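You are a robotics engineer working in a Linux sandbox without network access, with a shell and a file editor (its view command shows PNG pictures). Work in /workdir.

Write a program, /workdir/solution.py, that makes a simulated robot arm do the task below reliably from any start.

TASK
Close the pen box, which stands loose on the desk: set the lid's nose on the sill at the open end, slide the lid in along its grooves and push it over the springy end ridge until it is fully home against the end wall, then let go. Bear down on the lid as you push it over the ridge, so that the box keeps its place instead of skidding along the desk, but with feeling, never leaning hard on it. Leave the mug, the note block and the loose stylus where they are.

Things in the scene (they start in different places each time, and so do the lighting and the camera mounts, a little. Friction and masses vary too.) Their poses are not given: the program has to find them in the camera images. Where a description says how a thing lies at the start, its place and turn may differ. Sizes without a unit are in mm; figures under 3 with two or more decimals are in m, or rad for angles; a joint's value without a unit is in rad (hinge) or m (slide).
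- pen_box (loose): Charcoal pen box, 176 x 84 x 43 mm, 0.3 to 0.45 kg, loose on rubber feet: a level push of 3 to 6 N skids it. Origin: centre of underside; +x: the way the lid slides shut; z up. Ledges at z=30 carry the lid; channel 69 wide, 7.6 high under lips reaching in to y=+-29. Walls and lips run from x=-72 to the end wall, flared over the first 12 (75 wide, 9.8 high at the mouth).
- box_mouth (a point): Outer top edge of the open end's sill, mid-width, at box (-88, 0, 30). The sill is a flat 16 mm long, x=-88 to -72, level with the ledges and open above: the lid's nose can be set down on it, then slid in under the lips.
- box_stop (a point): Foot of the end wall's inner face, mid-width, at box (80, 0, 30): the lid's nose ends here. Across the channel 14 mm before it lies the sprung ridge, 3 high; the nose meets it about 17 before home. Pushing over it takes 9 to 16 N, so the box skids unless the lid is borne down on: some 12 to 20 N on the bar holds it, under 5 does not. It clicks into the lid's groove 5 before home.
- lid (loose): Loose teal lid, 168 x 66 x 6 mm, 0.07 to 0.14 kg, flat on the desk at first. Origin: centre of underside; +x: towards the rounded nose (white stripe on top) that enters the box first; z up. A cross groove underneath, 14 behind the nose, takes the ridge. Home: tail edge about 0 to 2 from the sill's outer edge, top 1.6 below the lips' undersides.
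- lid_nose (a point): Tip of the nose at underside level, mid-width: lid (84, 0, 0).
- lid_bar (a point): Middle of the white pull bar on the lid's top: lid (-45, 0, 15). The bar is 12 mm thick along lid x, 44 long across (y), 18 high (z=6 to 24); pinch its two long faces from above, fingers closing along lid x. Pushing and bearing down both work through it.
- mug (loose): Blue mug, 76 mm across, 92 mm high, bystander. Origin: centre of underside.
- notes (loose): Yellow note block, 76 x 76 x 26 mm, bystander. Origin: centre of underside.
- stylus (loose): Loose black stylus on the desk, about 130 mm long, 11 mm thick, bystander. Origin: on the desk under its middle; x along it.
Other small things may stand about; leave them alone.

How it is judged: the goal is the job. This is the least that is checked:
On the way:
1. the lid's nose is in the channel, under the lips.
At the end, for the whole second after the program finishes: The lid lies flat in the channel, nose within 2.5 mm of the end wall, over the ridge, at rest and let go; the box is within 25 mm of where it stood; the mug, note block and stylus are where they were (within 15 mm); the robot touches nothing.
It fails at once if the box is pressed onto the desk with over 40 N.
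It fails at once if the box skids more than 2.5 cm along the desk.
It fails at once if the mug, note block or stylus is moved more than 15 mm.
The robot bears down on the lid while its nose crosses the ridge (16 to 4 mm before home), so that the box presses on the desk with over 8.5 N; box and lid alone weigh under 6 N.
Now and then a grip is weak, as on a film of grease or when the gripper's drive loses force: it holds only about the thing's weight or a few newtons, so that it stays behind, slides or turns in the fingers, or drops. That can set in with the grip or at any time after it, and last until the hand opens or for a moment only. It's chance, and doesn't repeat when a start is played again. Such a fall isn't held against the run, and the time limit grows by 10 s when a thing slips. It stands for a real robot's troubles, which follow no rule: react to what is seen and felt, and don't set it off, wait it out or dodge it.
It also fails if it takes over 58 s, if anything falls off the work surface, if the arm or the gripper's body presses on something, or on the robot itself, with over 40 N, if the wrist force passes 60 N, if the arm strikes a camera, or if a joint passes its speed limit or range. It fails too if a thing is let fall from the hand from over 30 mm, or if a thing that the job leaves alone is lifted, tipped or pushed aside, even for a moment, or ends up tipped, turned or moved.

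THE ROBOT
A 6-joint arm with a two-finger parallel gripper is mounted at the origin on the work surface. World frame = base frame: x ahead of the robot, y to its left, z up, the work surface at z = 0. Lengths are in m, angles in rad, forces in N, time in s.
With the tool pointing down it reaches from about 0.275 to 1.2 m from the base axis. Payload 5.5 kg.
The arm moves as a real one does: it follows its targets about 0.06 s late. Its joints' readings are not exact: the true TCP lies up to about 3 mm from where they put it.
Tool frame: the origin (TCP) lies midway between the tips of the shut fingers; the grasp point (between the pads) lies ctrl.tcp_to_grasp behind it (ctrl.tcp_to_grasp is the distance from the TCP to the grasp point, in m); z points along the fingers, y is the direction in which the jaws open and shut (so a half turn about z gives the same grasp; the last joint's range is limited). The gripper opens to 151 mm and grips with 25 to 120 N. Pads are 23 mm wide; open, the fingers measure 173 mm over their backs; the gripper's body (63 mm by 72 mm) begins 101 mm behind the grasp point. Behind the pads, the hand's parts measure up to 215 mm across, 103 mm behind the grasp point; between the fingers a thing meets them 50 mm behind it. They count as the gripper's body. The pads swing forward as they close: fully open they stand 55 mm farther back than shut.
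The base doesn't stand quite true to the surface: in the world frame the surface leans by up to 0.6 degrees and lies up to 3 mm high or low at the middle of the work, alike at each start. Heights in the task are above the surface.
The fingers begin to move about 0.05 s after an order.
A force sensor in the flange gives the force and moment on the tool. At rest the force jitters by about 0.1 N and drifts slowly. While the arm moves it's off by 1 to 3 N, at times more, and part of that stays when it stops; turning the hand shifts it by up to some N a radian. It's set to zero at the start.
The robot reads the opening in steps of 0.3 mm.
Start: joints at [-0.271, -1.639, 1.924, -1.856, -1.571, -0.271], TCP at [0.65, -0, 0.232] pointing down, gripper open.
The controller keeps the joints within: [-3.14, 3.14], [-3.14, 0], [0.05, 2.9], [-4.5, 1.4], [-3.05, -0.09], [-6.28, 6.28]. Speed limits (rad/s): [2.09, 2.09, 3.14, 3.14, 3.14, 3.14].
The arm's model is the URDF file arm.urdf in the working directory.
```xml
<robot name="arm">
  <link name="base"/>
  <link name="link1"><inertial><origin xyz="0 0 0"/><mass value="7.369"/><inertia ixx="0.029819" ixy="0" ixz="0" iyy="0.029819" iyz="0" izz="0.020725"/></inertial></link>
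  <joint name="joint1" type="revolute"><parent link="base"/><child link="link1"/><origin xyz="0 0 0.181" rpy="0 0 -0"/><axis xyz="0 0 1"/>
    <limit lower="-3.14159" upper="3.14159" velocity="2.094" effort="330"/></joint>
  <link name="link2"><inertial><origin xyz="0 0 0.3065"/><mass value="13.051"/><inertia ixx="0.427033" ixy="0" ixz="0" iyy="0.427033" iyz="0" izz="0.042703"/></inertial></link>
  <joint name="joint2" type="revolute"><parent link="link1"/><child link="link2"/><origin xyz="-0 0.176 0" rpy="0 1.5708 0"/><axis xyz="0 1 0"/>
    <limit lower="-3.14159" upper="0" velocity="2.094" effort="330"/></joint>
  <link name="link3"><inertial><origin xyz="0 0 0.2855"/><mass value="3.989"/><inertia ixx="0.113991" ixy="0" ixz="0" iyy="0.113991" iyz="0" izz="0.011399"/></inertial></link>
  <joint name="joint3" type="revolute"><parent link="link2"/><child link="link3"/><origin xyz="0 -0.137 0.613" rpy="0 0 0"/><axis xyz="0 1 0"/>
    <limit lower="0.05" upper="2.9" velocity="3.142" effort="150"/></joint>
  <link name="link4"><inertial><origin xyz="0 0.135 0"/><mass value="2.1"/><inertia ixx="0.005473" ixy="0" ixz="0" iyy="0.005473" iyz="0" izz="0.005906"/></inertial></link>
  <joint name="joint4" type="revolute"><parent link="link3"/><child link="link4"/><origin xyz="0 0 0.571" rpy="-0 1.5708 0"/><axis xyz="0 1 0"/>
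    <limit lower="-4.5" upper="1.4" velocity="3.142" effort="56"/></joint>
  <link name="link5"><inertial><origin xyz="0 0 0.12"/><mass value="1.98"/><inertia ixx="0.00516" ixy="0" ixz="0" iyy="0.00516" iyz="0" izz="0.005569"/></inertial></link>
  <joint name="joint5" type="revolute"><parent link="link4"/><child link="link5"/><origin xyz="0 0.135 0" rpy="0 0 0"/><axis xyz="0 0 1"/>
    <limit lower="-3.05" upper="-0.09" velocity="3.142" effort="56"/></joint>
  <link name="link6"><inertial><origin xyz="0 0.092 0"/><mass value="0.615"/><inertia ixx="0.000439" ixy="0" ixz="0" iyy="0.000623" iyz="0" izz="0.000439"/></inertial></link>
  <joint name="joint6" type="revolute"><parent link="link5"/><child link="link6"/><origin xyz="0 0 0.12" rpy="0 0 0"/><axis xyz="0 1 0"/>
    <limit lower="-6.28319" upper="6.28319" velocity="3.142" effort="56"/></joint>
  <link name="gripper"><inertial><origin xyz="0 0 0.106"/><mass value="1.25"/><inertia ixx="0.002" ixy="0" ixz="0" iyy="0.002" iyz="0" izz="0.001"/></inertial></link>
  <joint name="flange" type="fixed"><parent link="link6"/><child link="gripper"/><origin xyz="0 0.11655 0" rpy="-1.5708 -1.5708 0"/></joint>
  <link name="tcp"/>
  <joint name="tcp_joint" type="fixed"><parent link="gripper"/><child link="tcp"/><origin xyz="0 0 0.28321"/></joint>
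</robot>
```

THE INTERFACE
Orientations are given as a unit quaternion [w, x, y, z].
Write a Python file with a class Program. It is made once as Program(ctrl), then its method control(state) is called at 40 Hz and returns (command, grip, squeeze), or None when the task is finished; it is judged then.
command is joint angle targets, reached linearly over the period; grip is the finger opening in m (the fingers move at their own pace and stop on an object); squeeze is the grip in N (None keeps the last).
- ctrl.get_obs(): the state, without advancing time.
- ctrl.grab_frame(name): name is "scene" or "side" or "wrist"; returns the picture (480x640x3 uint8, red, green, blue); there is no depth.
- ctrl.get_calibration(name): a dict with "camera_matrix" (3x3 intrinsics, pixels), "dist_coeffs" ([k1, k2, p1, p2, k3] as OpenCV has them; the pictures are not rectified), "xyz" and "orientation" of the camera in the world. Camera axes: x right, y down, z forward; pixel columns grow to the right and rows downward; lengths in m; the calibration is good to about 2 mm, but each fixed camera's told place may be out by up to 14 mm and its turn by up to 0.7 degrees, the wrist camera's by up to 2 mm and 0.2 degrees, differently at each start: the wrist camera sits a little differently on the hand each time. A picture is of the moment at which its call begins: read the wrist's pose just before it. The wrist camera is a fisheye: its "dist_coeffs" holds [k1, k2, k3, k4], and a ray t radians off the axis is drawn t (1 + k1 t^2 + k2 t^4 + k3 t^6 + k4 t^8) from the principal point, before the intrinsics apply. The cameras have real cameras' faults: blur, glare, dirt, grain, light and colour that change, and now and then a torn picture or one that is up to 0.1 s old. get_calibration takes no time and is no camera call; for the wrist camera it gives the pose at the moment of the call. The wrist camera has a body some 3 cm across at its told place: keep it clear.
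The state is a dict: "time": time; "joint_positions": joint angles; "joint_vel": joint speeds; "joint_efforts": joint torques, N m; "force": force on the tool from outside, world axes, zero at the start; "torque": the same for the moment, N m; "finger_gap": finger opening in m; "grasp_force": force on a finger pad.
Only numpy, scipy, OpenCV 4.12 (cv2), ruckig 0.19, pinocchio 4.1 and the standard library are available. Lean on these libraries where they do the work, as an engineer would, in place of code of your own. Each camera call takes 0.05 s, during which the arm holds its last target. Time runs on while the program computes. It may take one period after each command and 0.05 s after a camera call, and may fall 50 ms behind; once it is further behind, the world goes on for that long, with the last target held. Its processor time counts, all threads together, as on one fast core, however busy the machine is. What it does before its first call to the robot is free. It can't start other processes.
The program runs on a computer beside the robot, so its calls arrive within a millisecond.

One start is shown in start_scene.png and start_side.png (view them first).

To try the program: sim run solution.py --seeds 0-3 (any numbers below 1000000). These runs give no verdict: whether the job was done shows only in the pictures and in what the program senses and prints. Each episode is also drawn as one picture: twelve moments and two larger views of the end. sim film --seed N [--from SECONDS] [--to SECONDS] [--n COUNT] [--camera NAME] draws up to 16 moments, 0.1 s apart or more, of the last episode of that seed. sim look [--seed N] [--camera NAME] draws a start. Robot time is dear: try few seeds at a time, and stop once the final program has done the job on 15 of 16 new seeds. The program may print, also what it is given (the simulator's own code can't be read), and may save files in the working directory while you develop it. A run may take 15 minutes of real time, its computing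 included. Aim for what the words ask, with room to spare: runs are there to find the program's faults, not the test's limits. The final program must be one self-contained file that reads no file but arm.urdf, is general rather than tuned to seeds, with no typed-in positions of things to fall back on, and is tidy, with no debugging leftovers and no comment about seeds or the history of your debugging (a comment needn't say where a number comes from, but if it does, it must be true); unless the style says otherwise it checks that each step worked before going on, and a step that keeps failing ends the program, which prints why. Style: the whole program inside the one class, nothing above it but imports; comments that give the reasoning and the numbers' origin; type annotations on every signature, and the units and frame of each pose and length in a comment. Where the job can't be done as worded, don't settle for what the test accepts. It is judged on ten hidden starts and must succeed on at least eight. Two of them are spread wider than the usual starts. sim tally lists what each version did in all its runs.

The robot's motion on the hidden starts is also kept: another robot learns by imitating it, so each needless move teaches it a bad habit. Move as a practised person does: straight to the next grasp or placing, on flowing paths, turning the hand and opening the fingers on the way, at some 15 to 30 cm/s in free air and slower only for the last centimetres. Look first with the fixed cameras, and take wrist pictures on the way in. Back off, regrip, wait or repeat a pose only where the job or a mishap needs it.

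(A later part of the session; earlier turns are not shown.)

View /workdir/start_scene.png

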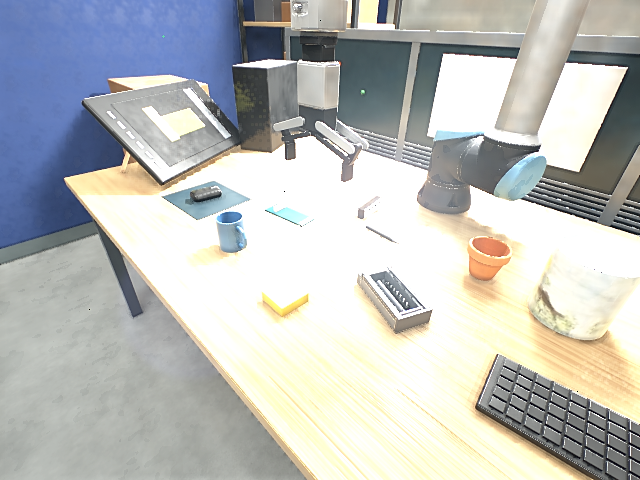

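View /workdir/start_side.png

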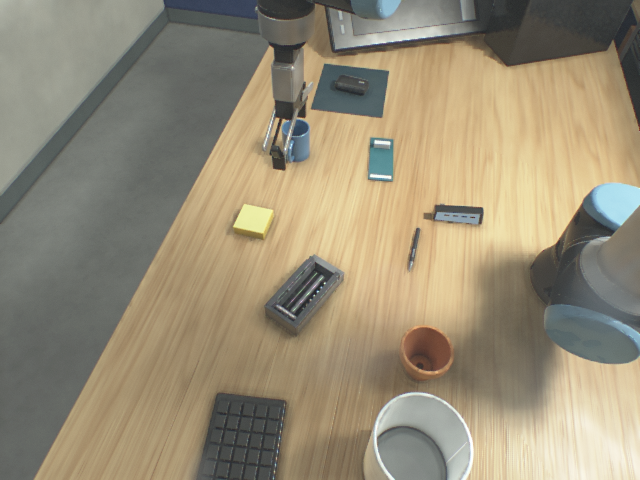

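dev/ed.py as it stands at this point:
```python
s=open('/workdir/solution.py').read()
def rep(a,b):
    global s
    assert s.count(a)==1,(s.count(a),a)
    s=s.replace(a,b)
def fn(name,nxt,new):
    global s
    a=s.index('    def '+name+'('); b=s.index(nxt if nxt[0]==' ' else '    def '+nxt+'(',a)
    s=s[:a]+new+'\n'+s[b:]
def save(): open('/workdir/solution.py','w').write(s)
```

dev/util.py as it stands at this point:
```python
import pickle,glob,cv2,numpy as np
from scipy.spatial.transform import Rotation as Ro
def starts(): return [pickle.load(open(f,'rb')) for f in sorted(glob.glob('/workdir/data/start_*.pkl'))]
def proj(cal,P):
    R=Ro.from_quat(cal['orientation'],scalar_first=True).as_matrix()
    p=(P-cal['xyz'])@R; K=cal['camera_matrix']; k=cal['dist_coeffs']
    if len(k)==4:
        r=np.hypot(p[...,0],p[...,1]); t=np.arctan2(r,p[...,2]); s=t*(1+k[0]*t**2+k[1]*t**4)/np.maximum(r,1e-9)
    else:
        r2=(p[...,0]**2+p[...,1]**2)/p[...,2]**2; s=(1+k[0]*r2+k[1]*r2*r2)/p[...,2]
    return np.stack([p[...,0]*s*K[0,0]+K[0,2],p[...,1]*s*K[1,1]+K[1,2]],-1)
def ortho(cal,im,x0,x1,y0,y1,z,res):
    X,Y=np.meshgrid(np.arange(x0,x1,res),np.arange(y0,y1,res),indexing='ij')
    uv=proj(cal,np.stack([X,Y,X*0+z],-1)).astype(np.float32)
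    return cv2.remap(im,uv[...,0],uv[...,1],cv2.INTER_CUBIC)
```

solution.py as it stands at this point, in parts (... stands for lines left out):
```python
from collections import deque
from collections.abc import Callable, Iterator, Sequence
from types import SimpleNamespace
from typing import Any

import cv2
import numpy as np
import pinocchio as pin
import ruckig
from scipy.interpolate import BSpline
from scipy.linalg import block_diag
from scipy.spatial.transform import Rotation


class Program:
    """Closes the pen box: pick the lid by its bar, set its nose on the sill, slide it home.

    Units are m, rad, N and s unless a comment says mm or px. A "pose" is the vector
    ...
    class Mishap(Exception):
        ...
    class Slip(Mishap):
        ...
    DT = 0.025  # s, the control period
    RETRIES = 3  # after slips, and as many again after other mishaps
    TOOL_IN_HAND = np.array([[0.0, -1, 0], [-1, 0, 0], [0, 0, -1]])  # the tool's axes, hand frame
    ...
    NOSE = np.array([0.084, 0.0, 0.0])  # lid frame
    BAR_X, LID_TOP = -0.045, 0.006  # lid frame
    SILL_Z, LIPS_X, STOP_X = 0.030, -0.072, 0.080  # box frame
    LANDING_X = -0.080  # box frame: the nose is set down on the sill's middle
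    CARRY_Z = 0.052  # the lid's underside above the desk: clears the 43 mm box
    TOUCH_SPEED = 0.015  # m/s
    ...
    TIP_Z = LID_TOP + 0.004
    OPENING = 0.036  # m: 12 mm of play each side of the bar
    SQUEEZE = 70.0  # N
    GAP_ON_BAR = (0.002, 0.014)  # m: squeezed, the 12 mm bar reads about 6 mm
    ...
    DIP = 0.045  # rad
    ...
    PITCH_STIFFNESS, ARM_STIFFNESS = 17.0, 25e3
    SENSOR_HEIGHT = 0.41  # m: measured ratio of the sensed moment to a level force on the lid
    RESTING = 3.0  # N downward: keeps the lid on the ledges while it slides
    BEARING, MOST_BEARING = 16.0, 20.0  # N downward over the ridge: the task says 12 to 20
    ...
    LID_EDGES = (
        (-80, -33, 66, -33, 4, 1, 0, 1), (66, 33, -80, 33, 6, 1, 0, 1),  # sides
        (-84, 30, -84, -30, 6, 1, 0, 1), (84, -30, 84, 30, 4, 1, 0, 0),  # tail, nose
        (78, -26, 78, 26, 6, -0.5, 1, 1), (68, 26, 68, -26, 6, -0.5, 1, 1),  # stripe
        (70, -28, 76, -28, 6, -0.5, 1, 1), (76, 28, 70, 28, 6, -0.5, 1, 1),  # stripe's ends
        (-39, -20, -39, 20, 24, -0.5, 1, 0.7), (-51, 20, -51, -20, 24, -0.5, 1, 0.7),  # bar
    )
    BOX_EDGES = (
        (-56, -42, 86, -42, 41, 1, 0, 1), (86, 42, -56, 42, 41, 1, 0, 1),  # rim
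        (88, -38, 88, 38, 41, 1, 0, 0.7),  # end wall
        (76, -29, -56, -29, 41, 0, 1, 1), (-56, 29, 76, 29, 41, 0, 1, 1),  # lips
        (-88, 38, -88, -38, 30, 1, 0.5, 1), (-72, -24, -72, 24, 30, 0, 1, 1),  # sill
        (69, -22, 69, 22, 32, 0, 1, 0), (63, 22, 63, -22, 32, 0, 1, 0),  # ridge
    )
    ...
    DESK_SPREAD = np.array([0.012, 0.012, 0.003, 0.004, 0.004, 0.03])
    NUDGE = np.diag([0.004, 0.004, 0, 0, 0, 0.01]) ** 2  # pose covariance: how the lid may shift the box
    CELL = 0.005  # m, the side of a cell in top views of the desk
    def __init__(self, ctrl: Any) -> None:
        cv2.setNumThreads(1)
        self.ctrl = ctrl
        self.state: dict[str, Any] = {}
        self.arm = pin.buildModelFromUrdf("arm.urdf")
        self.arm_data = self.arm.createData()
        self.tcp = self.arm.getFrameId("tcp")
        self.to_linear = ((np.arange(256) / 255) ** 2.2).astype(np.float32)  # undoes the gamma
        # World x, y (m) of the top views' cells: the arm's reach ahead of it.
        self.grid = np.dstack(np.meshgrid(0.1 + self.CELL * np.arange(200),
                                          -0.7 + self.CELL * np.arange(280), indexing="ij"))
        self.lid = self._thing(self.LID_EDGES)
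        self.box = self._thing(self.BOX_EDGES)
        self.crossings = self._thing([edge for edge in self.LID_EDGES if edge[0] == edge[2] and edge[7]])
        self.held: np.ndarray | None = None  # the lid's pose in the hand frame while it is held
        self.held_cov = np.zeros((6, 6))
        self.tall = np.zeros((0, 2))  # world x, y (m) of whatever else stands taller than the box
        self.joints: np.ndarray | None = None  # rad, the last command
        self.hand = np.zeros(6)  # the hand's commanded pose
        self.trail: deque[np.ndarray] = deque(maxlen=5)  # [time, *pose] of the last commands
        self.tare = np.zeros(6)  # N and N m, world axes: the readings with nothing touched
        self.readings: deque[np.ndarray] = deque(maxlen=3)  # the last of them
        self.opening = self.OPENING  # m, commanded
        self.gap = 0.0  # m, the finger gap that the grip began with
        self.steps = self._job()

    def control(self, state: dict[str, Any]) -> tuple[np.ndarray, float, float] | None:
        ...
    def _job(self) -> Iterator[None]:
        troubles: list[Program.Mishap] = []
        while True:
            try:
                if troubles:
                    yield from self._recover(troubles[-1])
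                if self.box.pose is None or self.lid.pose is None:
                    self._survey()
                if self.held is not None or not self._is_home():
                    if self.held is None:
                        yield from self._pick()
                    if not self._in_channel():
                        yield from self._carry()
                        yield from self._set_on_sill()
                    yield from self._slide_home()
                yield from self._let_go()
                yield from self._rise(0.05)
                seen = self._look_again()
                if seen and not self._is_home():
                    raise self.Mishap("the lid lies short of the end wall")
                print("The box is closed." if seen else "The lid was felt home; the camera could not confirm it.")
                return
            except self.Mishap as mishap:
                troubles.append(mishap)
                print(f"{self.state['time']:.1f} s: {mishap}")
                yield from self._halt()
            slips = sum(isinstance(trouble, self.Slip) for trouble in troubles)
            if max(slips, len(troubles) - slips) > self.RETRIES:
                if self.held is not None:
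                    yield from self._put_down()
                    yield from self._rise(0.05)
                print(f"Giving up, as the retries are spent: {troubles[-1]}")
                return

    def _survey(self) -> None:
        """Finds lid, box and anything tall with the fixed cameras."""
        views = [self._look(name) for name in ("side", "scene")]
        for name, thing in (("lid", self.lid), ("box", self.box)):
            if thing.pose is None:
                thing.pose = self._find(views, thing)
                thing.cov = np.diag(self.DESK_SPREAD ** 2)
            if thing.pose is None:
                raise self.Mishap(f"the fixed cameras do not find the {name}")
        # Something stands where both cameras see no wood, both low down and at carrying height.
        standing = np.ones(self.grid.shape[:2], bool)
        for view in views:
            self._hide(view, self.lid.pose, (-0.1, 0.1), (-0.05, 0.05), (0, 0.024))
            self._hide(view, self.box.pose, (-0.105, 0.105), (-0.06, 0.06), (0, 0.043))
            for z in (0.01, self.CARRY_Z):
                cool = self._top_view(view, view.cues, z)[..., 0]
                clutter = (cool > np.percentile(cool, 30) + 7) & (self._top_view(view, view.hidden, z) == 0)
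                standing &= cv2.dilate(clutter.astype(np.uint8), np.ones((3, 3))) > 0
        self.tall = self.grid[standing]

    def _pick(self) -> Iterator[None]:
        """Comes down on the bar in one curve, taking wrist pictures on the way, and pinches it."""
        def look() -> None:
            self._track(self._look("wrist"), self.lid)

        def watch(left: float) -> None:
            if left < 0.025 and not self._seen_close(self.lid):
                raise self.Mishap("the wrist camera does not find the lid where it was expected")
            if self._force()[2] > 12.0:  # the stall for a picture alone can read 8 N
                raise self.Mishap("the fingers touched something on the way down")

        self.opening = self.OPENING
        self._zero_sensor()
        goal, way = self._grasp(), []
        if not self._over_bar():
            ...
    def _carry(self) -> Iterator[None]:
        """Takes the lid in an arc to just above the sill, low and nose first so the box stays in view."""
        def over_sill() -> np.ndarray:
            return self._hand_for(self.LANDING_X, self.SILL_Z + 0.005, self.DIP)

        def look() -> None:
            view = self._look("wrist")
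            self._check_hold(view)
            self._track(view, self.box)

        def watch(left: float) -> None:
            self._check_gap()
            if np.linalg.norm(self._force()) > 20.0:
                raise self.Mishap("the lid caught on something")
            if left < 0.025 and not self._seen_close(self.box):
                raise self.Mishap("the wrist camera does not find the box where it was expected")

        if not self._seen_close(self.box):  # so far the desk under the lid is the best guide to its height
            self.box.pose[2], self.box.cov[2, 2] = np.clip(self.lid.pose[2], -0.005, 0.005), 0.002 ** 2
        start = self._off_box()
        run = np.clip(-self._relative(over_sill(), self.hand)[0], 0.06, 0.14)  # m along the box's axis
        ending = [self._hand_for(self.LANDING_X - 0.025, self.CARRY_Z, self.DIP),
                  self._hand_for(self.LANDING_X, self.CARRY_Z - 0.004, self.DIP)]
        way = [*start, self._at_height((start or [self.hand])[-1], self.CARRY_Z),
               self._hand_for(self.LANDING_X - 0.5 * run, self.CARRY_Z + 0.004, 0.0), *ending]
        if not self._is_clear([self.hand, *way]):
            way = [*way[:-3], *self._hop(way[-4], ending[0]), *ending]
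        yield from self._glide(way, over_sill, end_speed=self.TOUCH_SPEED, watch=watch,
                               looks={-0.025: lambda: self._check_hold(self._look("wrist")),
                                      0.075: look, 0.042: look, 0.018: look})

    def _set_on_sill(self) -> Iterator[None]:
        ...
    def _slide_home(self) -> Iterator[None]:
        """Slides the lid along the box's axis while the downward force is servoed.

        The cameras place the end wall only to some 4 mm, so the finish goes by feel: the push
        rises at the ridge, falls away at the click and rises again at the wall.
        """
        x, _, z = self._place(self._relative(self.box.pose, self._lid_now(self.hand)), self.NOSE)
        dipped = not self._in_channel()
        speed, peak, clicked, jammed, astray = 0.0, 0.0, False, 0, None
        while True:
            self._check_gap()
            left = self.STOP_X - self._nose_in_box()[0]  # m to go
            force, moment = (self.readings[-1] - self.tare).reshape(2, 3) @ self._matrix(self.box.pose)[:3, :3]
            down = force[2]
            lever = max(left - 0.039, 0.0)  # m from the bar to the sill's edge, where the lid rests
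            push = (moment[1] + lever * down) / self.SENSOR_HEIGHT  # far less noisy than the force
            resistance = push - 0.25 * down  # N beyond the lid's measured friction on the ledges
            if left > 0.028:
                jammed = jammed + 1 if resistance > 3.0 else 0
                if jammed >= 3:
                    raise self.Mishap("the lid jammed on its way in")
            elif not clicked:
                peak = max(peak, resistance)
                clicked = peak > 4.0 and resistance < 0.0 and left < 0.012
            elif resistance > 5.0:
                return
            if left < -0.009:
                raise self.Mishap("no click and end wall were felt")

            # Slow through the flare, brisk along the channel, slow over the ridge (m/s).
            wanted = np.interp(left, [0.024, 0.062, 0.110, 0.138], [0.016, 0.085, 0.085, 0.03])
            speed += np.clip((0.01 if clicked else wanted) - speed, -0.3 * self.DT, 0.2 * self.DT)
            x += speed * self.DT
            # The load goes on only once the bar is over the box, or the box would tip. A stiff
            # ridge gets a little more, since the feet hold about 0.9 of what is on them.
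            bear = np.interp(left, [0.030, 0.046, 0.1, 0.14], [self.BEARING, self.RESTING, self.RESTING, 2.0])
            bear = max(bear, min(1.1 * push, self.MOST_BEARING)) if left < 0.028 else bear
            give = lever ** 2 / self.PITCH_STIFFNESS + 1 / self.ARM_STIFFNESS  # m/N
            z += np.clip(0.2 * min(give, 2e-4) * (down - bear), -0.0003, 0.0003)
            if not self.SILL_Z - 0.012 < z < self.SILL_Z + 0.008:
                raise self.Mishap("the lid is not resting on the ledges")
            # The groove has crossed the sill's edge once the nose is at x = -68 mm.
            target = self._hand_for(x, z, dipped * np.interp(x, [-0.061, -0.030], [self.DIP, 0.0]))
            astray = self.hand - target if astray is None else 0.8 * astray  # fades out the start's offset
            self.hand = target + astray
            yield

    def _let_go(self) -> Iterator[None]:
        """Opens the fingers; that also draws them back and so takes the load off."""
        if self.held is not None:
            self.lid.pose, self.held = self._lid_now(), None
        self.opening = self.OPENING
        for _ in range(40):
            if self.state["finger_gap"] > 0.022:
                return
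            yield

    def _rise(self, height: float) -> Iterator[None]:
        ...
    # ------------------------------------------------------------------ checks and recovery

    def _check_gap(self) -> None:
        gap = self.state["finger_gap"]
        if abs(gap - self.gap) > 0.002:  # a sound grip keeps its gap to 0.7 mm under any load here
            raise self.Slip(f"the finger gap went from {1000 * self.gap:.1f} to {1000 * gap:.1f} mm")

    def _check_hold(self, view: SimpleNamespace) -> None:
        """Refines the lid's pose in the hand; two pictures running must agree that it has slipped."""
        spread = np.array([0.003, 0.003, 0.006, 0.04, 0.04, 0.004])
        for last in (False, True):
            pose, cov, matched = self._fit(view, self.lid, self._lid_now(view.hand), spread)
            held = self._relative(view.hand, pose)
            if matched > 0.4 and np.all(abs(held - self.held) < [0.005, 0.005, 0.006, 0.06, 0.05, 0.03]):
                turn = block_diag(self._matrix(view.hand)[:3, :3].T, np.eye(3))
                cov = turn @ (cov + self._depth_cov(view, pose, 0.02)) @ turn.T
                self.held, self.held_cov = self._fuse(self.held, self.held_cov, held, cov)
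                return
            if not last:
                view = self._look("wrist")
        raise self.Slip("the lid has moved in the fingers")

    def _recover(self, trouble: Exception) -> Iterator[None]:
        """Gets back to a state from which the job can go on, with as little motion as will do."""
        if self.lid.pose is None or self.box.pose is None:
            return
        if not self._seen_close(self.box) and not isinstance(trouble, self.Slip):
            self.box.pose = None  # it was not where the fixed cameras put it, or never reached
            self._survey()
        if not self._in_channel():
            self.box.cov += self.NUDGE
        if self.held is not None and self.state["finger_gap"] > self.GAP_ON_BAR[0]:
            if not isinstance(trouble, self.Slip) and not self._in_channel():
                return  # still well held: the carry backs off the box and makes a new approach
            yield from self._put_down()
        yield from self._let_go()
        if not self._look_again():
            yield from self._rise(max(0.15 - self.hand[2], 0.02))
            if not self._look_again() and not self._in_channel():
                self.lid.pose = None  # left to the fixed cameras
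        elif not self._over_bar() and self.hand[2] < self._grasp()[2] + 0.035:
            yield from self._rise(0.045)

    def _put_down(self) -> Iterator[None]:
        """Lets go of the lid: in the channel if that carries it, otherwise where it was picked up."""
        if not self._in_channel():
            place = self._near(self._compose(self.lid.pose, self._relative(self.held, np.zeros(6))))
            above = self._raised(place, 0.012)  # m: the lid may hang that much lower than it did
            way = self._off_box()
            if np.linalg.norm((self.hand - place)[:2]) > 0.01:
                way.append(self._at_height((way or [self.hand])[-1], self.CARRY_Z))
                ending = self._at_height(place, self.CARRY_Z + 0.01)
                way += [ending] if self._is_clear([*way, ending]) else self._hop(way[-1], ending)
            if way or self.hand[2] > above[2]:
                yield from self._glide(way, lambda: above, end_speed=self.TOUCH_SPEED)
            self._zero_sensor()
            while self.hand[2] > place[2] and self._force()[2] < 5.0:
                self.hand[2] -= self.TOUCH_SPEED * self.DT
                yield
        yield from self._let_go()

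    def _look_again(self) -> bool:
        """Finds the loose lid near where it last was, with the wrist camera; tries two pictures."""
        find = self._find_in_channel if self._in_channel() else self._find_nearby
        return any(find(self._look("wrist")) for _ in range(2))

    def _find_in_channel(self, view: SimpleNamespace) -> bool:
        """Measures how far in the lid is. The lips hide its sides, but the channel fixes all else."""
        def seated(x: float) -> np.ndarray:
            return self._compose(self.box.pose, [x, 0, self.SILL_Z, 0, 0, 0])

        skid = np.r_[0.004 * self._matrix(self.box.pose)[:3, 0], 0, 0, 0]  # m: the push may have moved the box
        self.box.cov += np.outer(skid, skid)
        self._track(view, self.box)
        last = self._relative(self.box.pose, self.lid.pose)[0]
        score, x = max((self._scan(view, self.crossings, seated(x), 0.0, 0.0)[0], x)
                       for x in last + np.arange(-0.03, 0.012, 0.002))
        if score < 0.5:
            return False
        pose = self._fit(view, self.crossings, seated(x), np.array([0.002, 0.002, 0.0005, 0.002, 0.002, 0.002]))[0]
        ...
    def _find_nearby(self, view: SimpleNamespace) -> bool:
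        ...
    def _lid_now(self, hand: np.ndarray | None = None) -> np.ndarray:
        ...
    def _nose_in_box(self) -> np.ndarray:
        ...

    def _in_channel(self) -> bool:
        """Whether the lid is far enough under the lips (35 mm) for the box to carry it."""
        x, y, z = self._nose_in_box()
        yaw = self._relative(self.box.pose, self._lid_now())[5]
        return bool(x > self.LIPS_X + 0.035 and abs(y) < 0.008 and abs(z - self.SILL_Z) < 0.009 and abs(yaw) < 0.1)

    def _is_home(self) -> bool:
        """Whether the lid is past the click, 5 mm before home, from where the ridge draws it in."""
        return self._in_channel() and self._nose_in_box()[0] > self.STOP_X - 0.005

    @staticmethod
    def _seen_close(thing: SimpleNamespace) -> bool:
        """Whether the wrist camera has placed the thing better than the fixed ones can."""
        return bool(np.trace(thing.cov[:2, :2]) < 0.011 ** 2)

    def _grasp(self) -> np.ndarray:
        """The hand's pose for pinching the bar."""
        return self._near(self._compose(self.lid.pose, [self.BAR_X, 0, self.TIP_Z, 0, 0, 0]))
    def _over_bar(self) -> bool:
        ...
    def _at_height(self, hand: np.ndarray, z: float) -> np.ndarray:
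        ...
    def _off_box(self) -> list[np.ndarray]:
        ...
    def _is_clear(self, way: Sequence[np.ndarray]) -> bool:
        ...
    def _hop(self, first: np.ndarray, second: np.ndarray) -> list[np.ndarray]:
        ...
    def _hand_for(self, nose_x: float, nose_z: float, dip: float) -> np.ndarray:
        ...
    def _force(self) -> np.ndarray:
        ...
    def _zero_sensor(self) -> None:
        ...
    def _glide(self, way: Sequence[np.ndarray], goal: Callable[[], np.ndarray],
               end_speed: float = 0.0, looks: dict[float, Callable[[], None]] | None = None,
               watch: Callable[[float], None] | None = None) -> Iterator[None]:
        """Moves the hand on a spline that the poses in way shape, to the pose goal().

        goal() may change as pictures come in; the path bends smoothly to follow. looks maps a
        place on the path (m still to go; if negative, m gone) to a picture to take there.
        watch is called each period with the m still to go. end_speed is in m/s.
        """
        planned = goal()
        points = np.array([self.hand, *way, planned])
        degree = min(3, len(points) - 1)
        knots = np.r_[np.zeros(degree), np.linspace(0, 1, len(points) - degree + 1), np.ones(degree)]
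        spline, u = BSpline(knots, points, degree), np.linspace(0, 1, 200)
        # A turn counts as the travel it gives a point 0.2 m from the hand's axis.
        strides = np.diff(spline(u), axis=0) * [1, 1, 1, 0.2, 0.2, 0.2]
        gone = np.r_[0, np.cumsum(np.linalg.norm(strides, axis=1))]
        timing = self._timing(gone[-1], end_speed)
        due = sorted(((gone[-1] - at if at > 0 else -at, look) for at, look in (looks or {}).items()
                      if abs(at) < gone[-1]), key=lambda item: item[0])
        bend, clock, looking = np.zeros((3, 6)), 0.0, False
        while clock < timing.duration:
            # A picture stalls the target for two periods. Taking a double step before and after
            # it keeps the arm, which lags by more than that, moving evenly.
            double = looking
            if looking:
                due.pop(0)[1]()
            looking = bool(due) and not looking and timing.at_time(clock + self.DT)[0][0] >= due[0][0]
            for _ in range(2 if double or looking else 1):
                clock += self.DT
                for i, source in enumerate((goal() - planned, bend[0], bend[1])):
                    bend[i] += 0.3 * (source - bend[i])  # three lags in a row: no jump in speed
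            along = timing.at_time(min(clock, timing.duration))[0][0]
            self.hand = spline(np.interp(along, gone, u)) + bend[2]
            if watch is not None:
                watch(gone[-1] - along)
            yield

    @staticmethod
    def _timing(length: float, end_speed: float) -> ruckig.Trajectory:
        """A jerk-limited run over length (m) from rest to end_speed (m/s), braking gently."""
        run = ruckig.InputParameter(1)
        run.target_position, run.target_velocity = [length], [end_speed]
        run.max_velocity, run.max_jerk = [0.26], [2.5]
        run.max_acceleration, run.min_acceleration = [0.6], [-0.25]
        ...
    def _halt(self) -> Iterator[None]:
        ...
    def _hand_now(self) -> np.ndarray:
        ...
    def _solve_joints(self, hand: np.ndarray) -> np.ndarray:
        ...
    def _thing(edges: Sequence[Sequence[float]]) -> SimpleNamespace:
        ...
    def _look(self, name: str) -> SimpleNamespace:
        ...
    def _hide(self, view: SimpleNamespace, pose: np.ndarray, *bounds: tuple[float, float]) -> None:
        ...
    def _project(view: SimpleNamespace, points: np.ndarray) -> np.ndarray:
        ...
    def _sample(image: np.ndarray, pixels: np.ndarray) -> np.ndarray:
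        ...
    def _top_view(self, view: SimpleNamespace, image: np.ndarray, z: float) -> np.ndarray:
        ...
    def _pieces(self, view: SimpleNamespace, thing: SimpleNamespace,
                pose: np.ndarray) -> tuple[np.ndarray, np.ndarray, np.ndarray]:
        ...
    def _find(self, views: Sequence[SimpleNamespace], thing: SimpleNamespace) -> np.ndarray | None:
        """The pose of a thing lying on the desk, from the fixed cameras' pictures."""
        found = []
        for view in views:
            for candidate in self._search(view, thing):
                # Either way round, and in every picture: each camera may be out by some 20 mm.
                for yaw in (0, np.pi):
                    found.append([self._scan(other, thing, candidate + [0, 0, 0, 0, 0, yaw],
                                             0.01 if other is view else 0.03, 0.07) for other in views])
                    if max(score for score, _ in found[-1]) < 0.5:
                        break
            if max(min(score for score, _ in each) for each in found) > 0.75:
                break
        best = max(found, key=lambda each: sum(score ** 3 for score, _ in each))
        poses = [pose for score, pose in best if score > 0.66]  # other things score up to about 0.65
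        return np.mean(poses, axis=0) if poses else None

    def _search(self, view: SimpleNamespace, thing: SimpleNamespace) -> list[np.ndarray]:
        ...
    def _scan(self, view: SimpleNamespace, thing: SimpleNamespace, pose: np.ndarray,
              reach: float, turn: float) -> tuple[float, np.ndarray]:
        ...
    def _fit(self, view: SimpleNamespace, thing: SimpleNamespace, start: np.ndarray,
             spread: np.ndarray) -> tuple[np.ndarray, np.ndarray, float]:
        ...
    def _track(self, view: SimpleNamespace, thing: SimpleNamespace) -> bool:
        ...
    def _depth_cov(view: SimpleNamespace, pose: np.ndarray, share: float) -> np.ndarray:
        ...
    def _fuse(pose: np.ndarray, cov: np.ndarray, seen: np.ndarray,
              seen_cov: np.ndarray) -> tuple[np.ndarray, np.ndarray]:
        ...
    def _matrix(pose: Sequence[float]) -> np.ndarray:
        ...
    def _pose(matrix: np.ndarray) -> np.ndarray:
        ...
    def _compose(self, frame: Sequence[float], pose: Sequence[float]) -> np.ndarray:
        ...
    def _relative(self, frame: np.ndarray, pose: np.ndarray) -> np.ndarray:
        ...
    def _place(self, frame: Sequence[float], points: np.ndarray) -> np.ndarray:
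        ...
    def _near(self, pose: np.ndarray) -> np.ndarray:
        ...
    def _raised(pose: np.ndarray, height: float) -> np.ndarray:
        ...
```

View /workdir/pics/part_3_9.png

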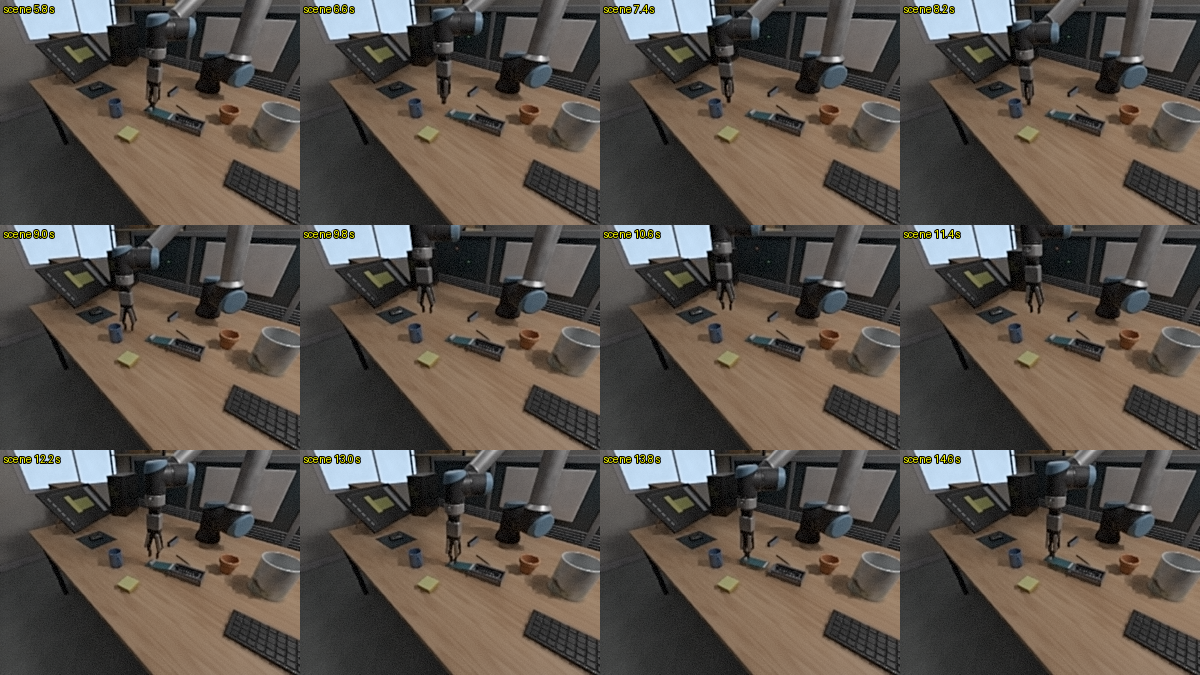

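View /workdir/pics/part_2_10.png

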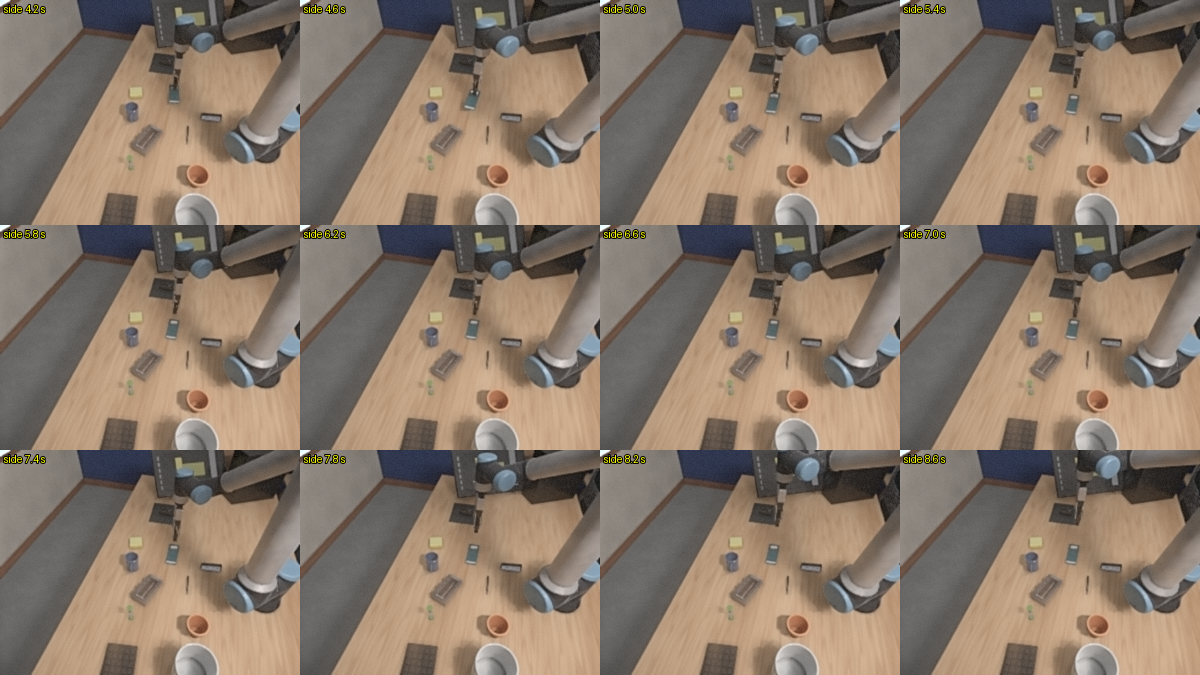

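```bash
cd /workdir/dev; python3 - <<'E'
from ed import *
rep('''                if self.held is not None or not self._is_home():
''','''                if not felt_home:
''')
rep('''                    yield from self._slide_home()
''','''                    yield from self._slide_home()
                    felt_home = True
''')
rep('''        troubles: list[Program.Mishap] = []
''','''        troubles: list[Program.Mishap] = []
        felt_home = False
''')
rep('''                if seen and not self._is_home():
''','''                if seen and self._nose_in_box()[0] < self.STOP_X - 0.006:  # the picture is good to 3 mm
                    felt_home = False
''')
fn('_survey','_pick','''    def _survey(self) -> None:
        """Finds lid and box, whichever is not known, with the fixed cameras."""
        views = [self._look(name) for name in ("side", "scene")]
        for name, thing in (("lid", self.lid), ("box", self.box)):
            if thing.pose is None:
                thing.pose = self._find(views, thing)
                thing.cov = np.diag(self.DESK_SPREAD ** 2)
            if thing.pose is None:
                raise self.Mishap(f"the fixed cameras do not find the {name}")
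        if self.clutter is None:
            self._map_clutter(views)

    def _map_clutter(self, views: Sequence[SimpleNamespace]) -> None:
        """Notes where other things lie and stand: wherever both cameras see no plain wood."""
        lying = np.ones(self.grid.shape[:2], bool)
        standing = lying.copy()
        for view in views:
            self._hide(view, self.lid.pose, (-0.11, 0.11), (-0.06, 0.06), (0, 0.024))
            self._hide(view, self.box.pose, (-0.11, 0.11), (-0.065, 0.065), (0, 0.043))
            for z in (0.005, self.CARRY_Z):
                cool, bright = cv2.split(self._top_view(view, view.cues, z))
                cool -= np.percentile(cool, 35)
                other = self._top_view(view, view.hidden, z) == 0
                # The masks are grown by 5 and 15 mm, since the cameras do not quite agree.
                standing &= binary_dilation(other & (cool > 7))
                if z < self.CARRY_Z:
                    odd = (abs(cool) > 6) | (abs(bright - cv2.blur(bright, (15, 15))) > 5)
                    lying &= binary_dilation(other & odd, iterations=3)
        self.clutter, self.tall = self.grid[lying], self.grid[standing]
''')
rep("from scipy.spatial","from scipy.ndimage import binary_dilation\nfrom scipy.spatial")
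rep("        self.tall = np.zeros((0, 2))  # world x, y (m) of whatever else stands taller than the box\n","        self.clutter: np.ndarray | None = None  # world x, y (m) of the cells that other things take up\n        self.tall = np.zeros((0, 2))  # those of them that reach to carrying height\n")
rep('''        way = [*start, self._at_height((start or [self.hand])[-1], self.CARRY_Z),
               self._hand_for(self.LANDING_X - 0.5 * run, self.CARRY_Z + 0.004, 0.0), *ending]
        if not self._is_clear([self.hand, *way]):
            way = [*way[:-3], *self._hop(way[-4], ending[0]), *ending]
        yield from self._glide(way, over_sill, end_speed=self.TOUCH_SPEED, watch=watch,
''','''        middle = [self._hand_for(self.LANDING_X - 0.5 * run, self.CARRY_Z + 0.004, 0.0)]
        if not self._is_clear([start[-1], *middle, *ending], self.tall):
            middle = self._hop(start[-1], ending[0])
        yield from self._glide([*start, *middle, *ending], over_sill, end_speed=self.TOUCH_SPEED, watch=watch,
''')
rep("        start = self._off_box()\n","        start = self._lift_off()\n")
fn('_off_box','_hop','''    def _lift_off(self) -> list[np.ndarray]:
        """Hand poses that bring the lid up to carrying height, drawing it out of the mouth first."""
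        x, y, z = self._nose_in_box()
        if -0.1 < x < -0.03 and abs(y) < 0.03 and z < 0.04:
            back = np.r_[self._matrix(self.box.pose)[:3, :3] @ [-0.11 - x, 0, 0.004], 0, 0, 0]
            return [self.hand + 0.6 * back, self.hand + back, self._at_height(self.hand + back, self.CARRY_Z)]
        top = self._at_height(self.hand, self.CARRY_Z)
        # The curve would cut the corner by some 30 mm, so it starts straight up if things are near.
        return [top] if self._is_clear([top, top], self._taken(), 0.035) else [(self.hand + 2 * top) / 3, top]

    def _taken(self) -> np.ndarray:
        """World x, y (m) of the places on the desk that the box and other things take up."""
        footprint = np.dstack(np.meshgrid(np.linspace(-0.088, 0.088, 9), np.linspace(-0.042, 0.042, 5), 0)
                              ).reshape(-1, 3)
        return np.r_[self.clutter, self._place(self.box.pose, footprint)[:, :2]]

    def _is_clear(self, way: Sequence[np.ndarray], places: np.ndarray, margin: float = 0.015) -> bool:
        """Whether the held lid keeps margin (m) from places (world x, y, m) between hand poses."""
        for first, second in zip(way, way[1:]):
            for hand in np.linspace(first, second, 5):
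                lid = self._matrix(self._lid_now(hand))
                local = (places - lid[:2, 3]) @ lid[:2, :2]
                if np.any(np.all(abs(local) < np.add([0.084, 0.033], margin), axis=1)):
                    return False
        return True
''')
a=s.index('    def _is_home('); 
import ed
ed.s=ed.s[:ed.s.index('    def _is_home(')]+ed.s[ed.s.index('    @staticmethod\n    def _seen_close'):]
fn('_check_hold','_look_again','''    def _check_hold(self, view: SimpleNamespace) -> None:
        """Refines the lid's pose in the hand; two pictures running must agree that it has slipped."""
        spread = np.array([0.003, 0.003, 0.006, 0.04, 0.04, 0.004])
        for retake in (False, True):
            view = self._look("wrist") if retake else view
            pose, cov, matched = self._fit(view, self.lid, self._lid_now(view.hand), spread)
            if matched < 0.4:
                return  # a spoilt picture says nothing; the finger gap still keeps watch
            held = self._relative(view.hand, pose)
            moved = held - self.held
            # Glare makes the lid look nearer, whereas slipping can only take it down.
            if moved[2] > -0.006 and np.all(abs(moved) < [0.006, 0.006, 0.015, 0.07, 0.06, 0.04]):
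                turn = block_diag(self._matrix(view.hand)[:3, :3].T, np.eye(3))
                cov = turn @ (cov + self._depth_cov(view, pose, 0.02)) @ turn.T
                self.held, self.held_cov = self._fuse(self.held, self.held_cov, held, cov)
                return
        raise self.Slip("the lid has moved in the fingers")

    def _recover(self, trouble: Exception) -> Iterator[None]:
        """Gets back to a state from which the job can go on, with as little motion as will do."""
        if self.lid.pose is None or self.box.pose is None:
            return
        if self.held is not None and not self._in_channel():
            self.box.cov += self.NUDGE
            if not isinstance(trouble, self.Slip):
                # Still well held: the carry backs off the box and makes a new approach.
                self.box.pose = self.box.pose if self._seen_close(self.box) else None
                return
            yield from self._put_down()
        yield from self._let_go()
        if not self._look_again():
            yield from self._rise(max(0.15 - self.hand[2], 0.02))
            if not self._look_again() and not self._in_channel():
                self.lid.pose = None
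                self._survey()
                self._look_again()  # the fixed cameras take it to lie flat, which it may not
        elif not self._over_bar() and self.hand[2] < self._grasp()[2] + 0.035:
            yield from self._rise(0.045)

    def _put_down(self) -> Iterator[None]:
        """Lowers the lid onto the nearest free place on the way back to where it was picked up."""
        def still_there(left: float = 0.0) -> None:
            if self.state["finger_gap"] < self.GAP_ON_BAR[0]:
                raise self.Slip("the lid has dropped")

        origin = self._near(self._compose(self.lid.pose, self._relative(self.held, np.zeros(6))))
        here, taken = np.r_[self.hand[:2], origin[2], 0, 0, self.hand[5]], self._taken()
        place = next((place for place in np.linspace(here, origin, 16) if self._is_clear([place, place], taken)),
                     origin)
        above = self._raised(place, 0.014)  # m: the lid may hang that much lower than it did
        try:
            still_there()
            if np.linalg.norm((self.hand - place)[:2]) > 0.005:
                way, ending = self._lift_off(), self._at_height(place, self.CARRY_Z)
                way += [ending] if self._is_clear([way[-1], ending], self.tall) else self._hop(way[-1], ending)
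                yield from self._glide(way, lambda: above, end_speed=self.TOUCH_SPEED, watch=still_there)
            elif self.hand[2] > above[2] + 0.003:
                yield from self._glide([], lambda: above, end_speed=self.TOUCH_SPEED, watch=still_there)
            self._zero_sensor()
            while self.hand[2] > place[2] - 0.002 and self._force()[2] < 4.0:
                still_there()
                self.hand[2] -= self.TOUCH_SPEED * self.DT
                yield
        except self.Slip as slip:
            print(f"{self.state['time']:.1f} s: {slip}")
            self.lid.pose, self.held, self.opening = self._lid_now(), None, self.OPENING
            yield from self._halt()
''')
rep('''                if self.held is not None:
                    yield from self._put_down()
                    yield from self._rise(0.05)
''','''                if self.held is not None and self.box.pose is not None:
                    if not self._in_channel():
                        yield from self._put_down()
                    yield from self._let_go()
                    yield from self._rise(0.05)
''')
rep('''            self.hand = spline(np.interp(along, gone, u)) + bend[2]
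            if watch is not None:
                watch(gone[-1] - along)
''','''            if watch is not None:
                watch(gone[-1] - along)
            self.hand = spline(np.interp(along, gone, u)) + bend[2]
''')
rep('''        dipped = not self._in_channel()
''','''        dipped = not self._in_channel()
        # A lid taken up again this near the wall may have clicked already: then distance must do.
        nearly_home = x > self.STOP_X - 0.008
''')
rep('''            if left < -0.009:
''','''            if nearly_home and left < -0.003:
                return
            if left < -0.009:
''')
rep('''            speed += np.clip((0.01 if clicked else wanted) - speed, -0.3 * self.DT, 0.2 * self.DT)
''','''            if clicked:
                wanted = 0.01
            elif left < 0.024 and down < 0.65 * self.BEARING:
                wanted = 0.0  # never onto the ridge without the load
            speed += np.clip(wanted - speed, -0.3 * self.DT, 0.2 * self.DT)
''')
rep('''        poses = [pose for score, pose in best if score > 0.66]  # other things score up to about 0.65
        return np.mean(poses, axis=0) if poses else None
''','''        top = max(score for score, _ in best)
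        # A clear view scores over 0.75. A camera well below the other is probably blocked.
        return np.mean([pose for score, pose in best if score > top - 0.2], axis=0) if top > 0.6 else None
''')
rep("if jammed >= 3","if jammed >= 2")
save()
E
cat > t5.py <<'E'
import sys,os; sys.path.insert(0,'/workdir')
from util import *
os.chdir('/workdir'); import time
from solution import Program
np.set_printoptions(precision=1,suppress=True,linewidth=200)
ims=[]
for d in starts():
    class C:
        get_obs=lambda s:d['st']; get_calibration=lambda s,n:d[n][0]; grab_frame=lambda s,n:d[n][1]
    g=Program(C()); t=time.time(); g._survey(); t=time.time()-t
    o=ortho(*d['side'],.1,1.1,-.7,.7,.005,.005).copy()
    for P,c in ((g.clutter,(255,0,255)),(g.tall,(0,255,0))):
        ij=np.rint((P-[.1,-.7])/.005).astype(int); o[ij[:,0],ij[:,1]]=o[ij[:,0],ij[:,1]]*.5+np.array(c)*.5
    ims.append(cv2.resize(o[20:170,30:250],None,fx=2,fy=2)); print('%.2f'%t,g.lid.pose[[0,1,5]]*[1e3,1e3,57.3],g.box.pose[[0,1,5]]*[1e3,1e3,57.3])
cv2.imwrite('dev/o.png',np.vstack([np.hstack(ims[i:i+4]) for i in range(0,16,4)])[...,::-1])
E
python3 t5.py
```

View /workdir/dev/o.png

```text
0.78 [ 522.5 -273.7   78. ] [593.8 227.5 455.5]
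0.47 [ 611.3 -127.5  111.5] [553.8 182.5 434. ]
0.69 [ 548.8 -168.7   67.5] [478.8 140.  442.5]
0.71 [ 440.  -223.7   76. ] [466.2 177.5 468. ]
0.49 [ 451.2 -211.2   84.5] [496.2 235.   77. ]
0.51 [ 531.2 -205.    80.5] [521.2 183.8 441.5]
0.51 [ 537.5 -176.2   79. ] [533.8 181.3  83.5]
0.51 [ 502.5 -137.5  112.5] [538.8 230.  436. ]
0.52 [ 547.5 -287.5   88. ] [522.5 233.8 456.5]
0.49 [ 577.5 -160.   119. ] [511.2 160.  465. ]
0.51 [ 468.8 -162.5   87. ] [468.8 170.  431. ]
0.64 [ 507.5 -248.7  102. ] [590.  122.5 427.5]
0.50 [ 538.8 -223.7   79.5] [490.  263.8 448. ]
0.47 [ 425.  -172.5   79.5] [508.8 183.8 442.5]
0.51 [ 518.8 -260.    79.5] [585. 190. 436.]
0.52 [ 513.8 -182.5   95.5] [508.8 221.3 478. ]
```

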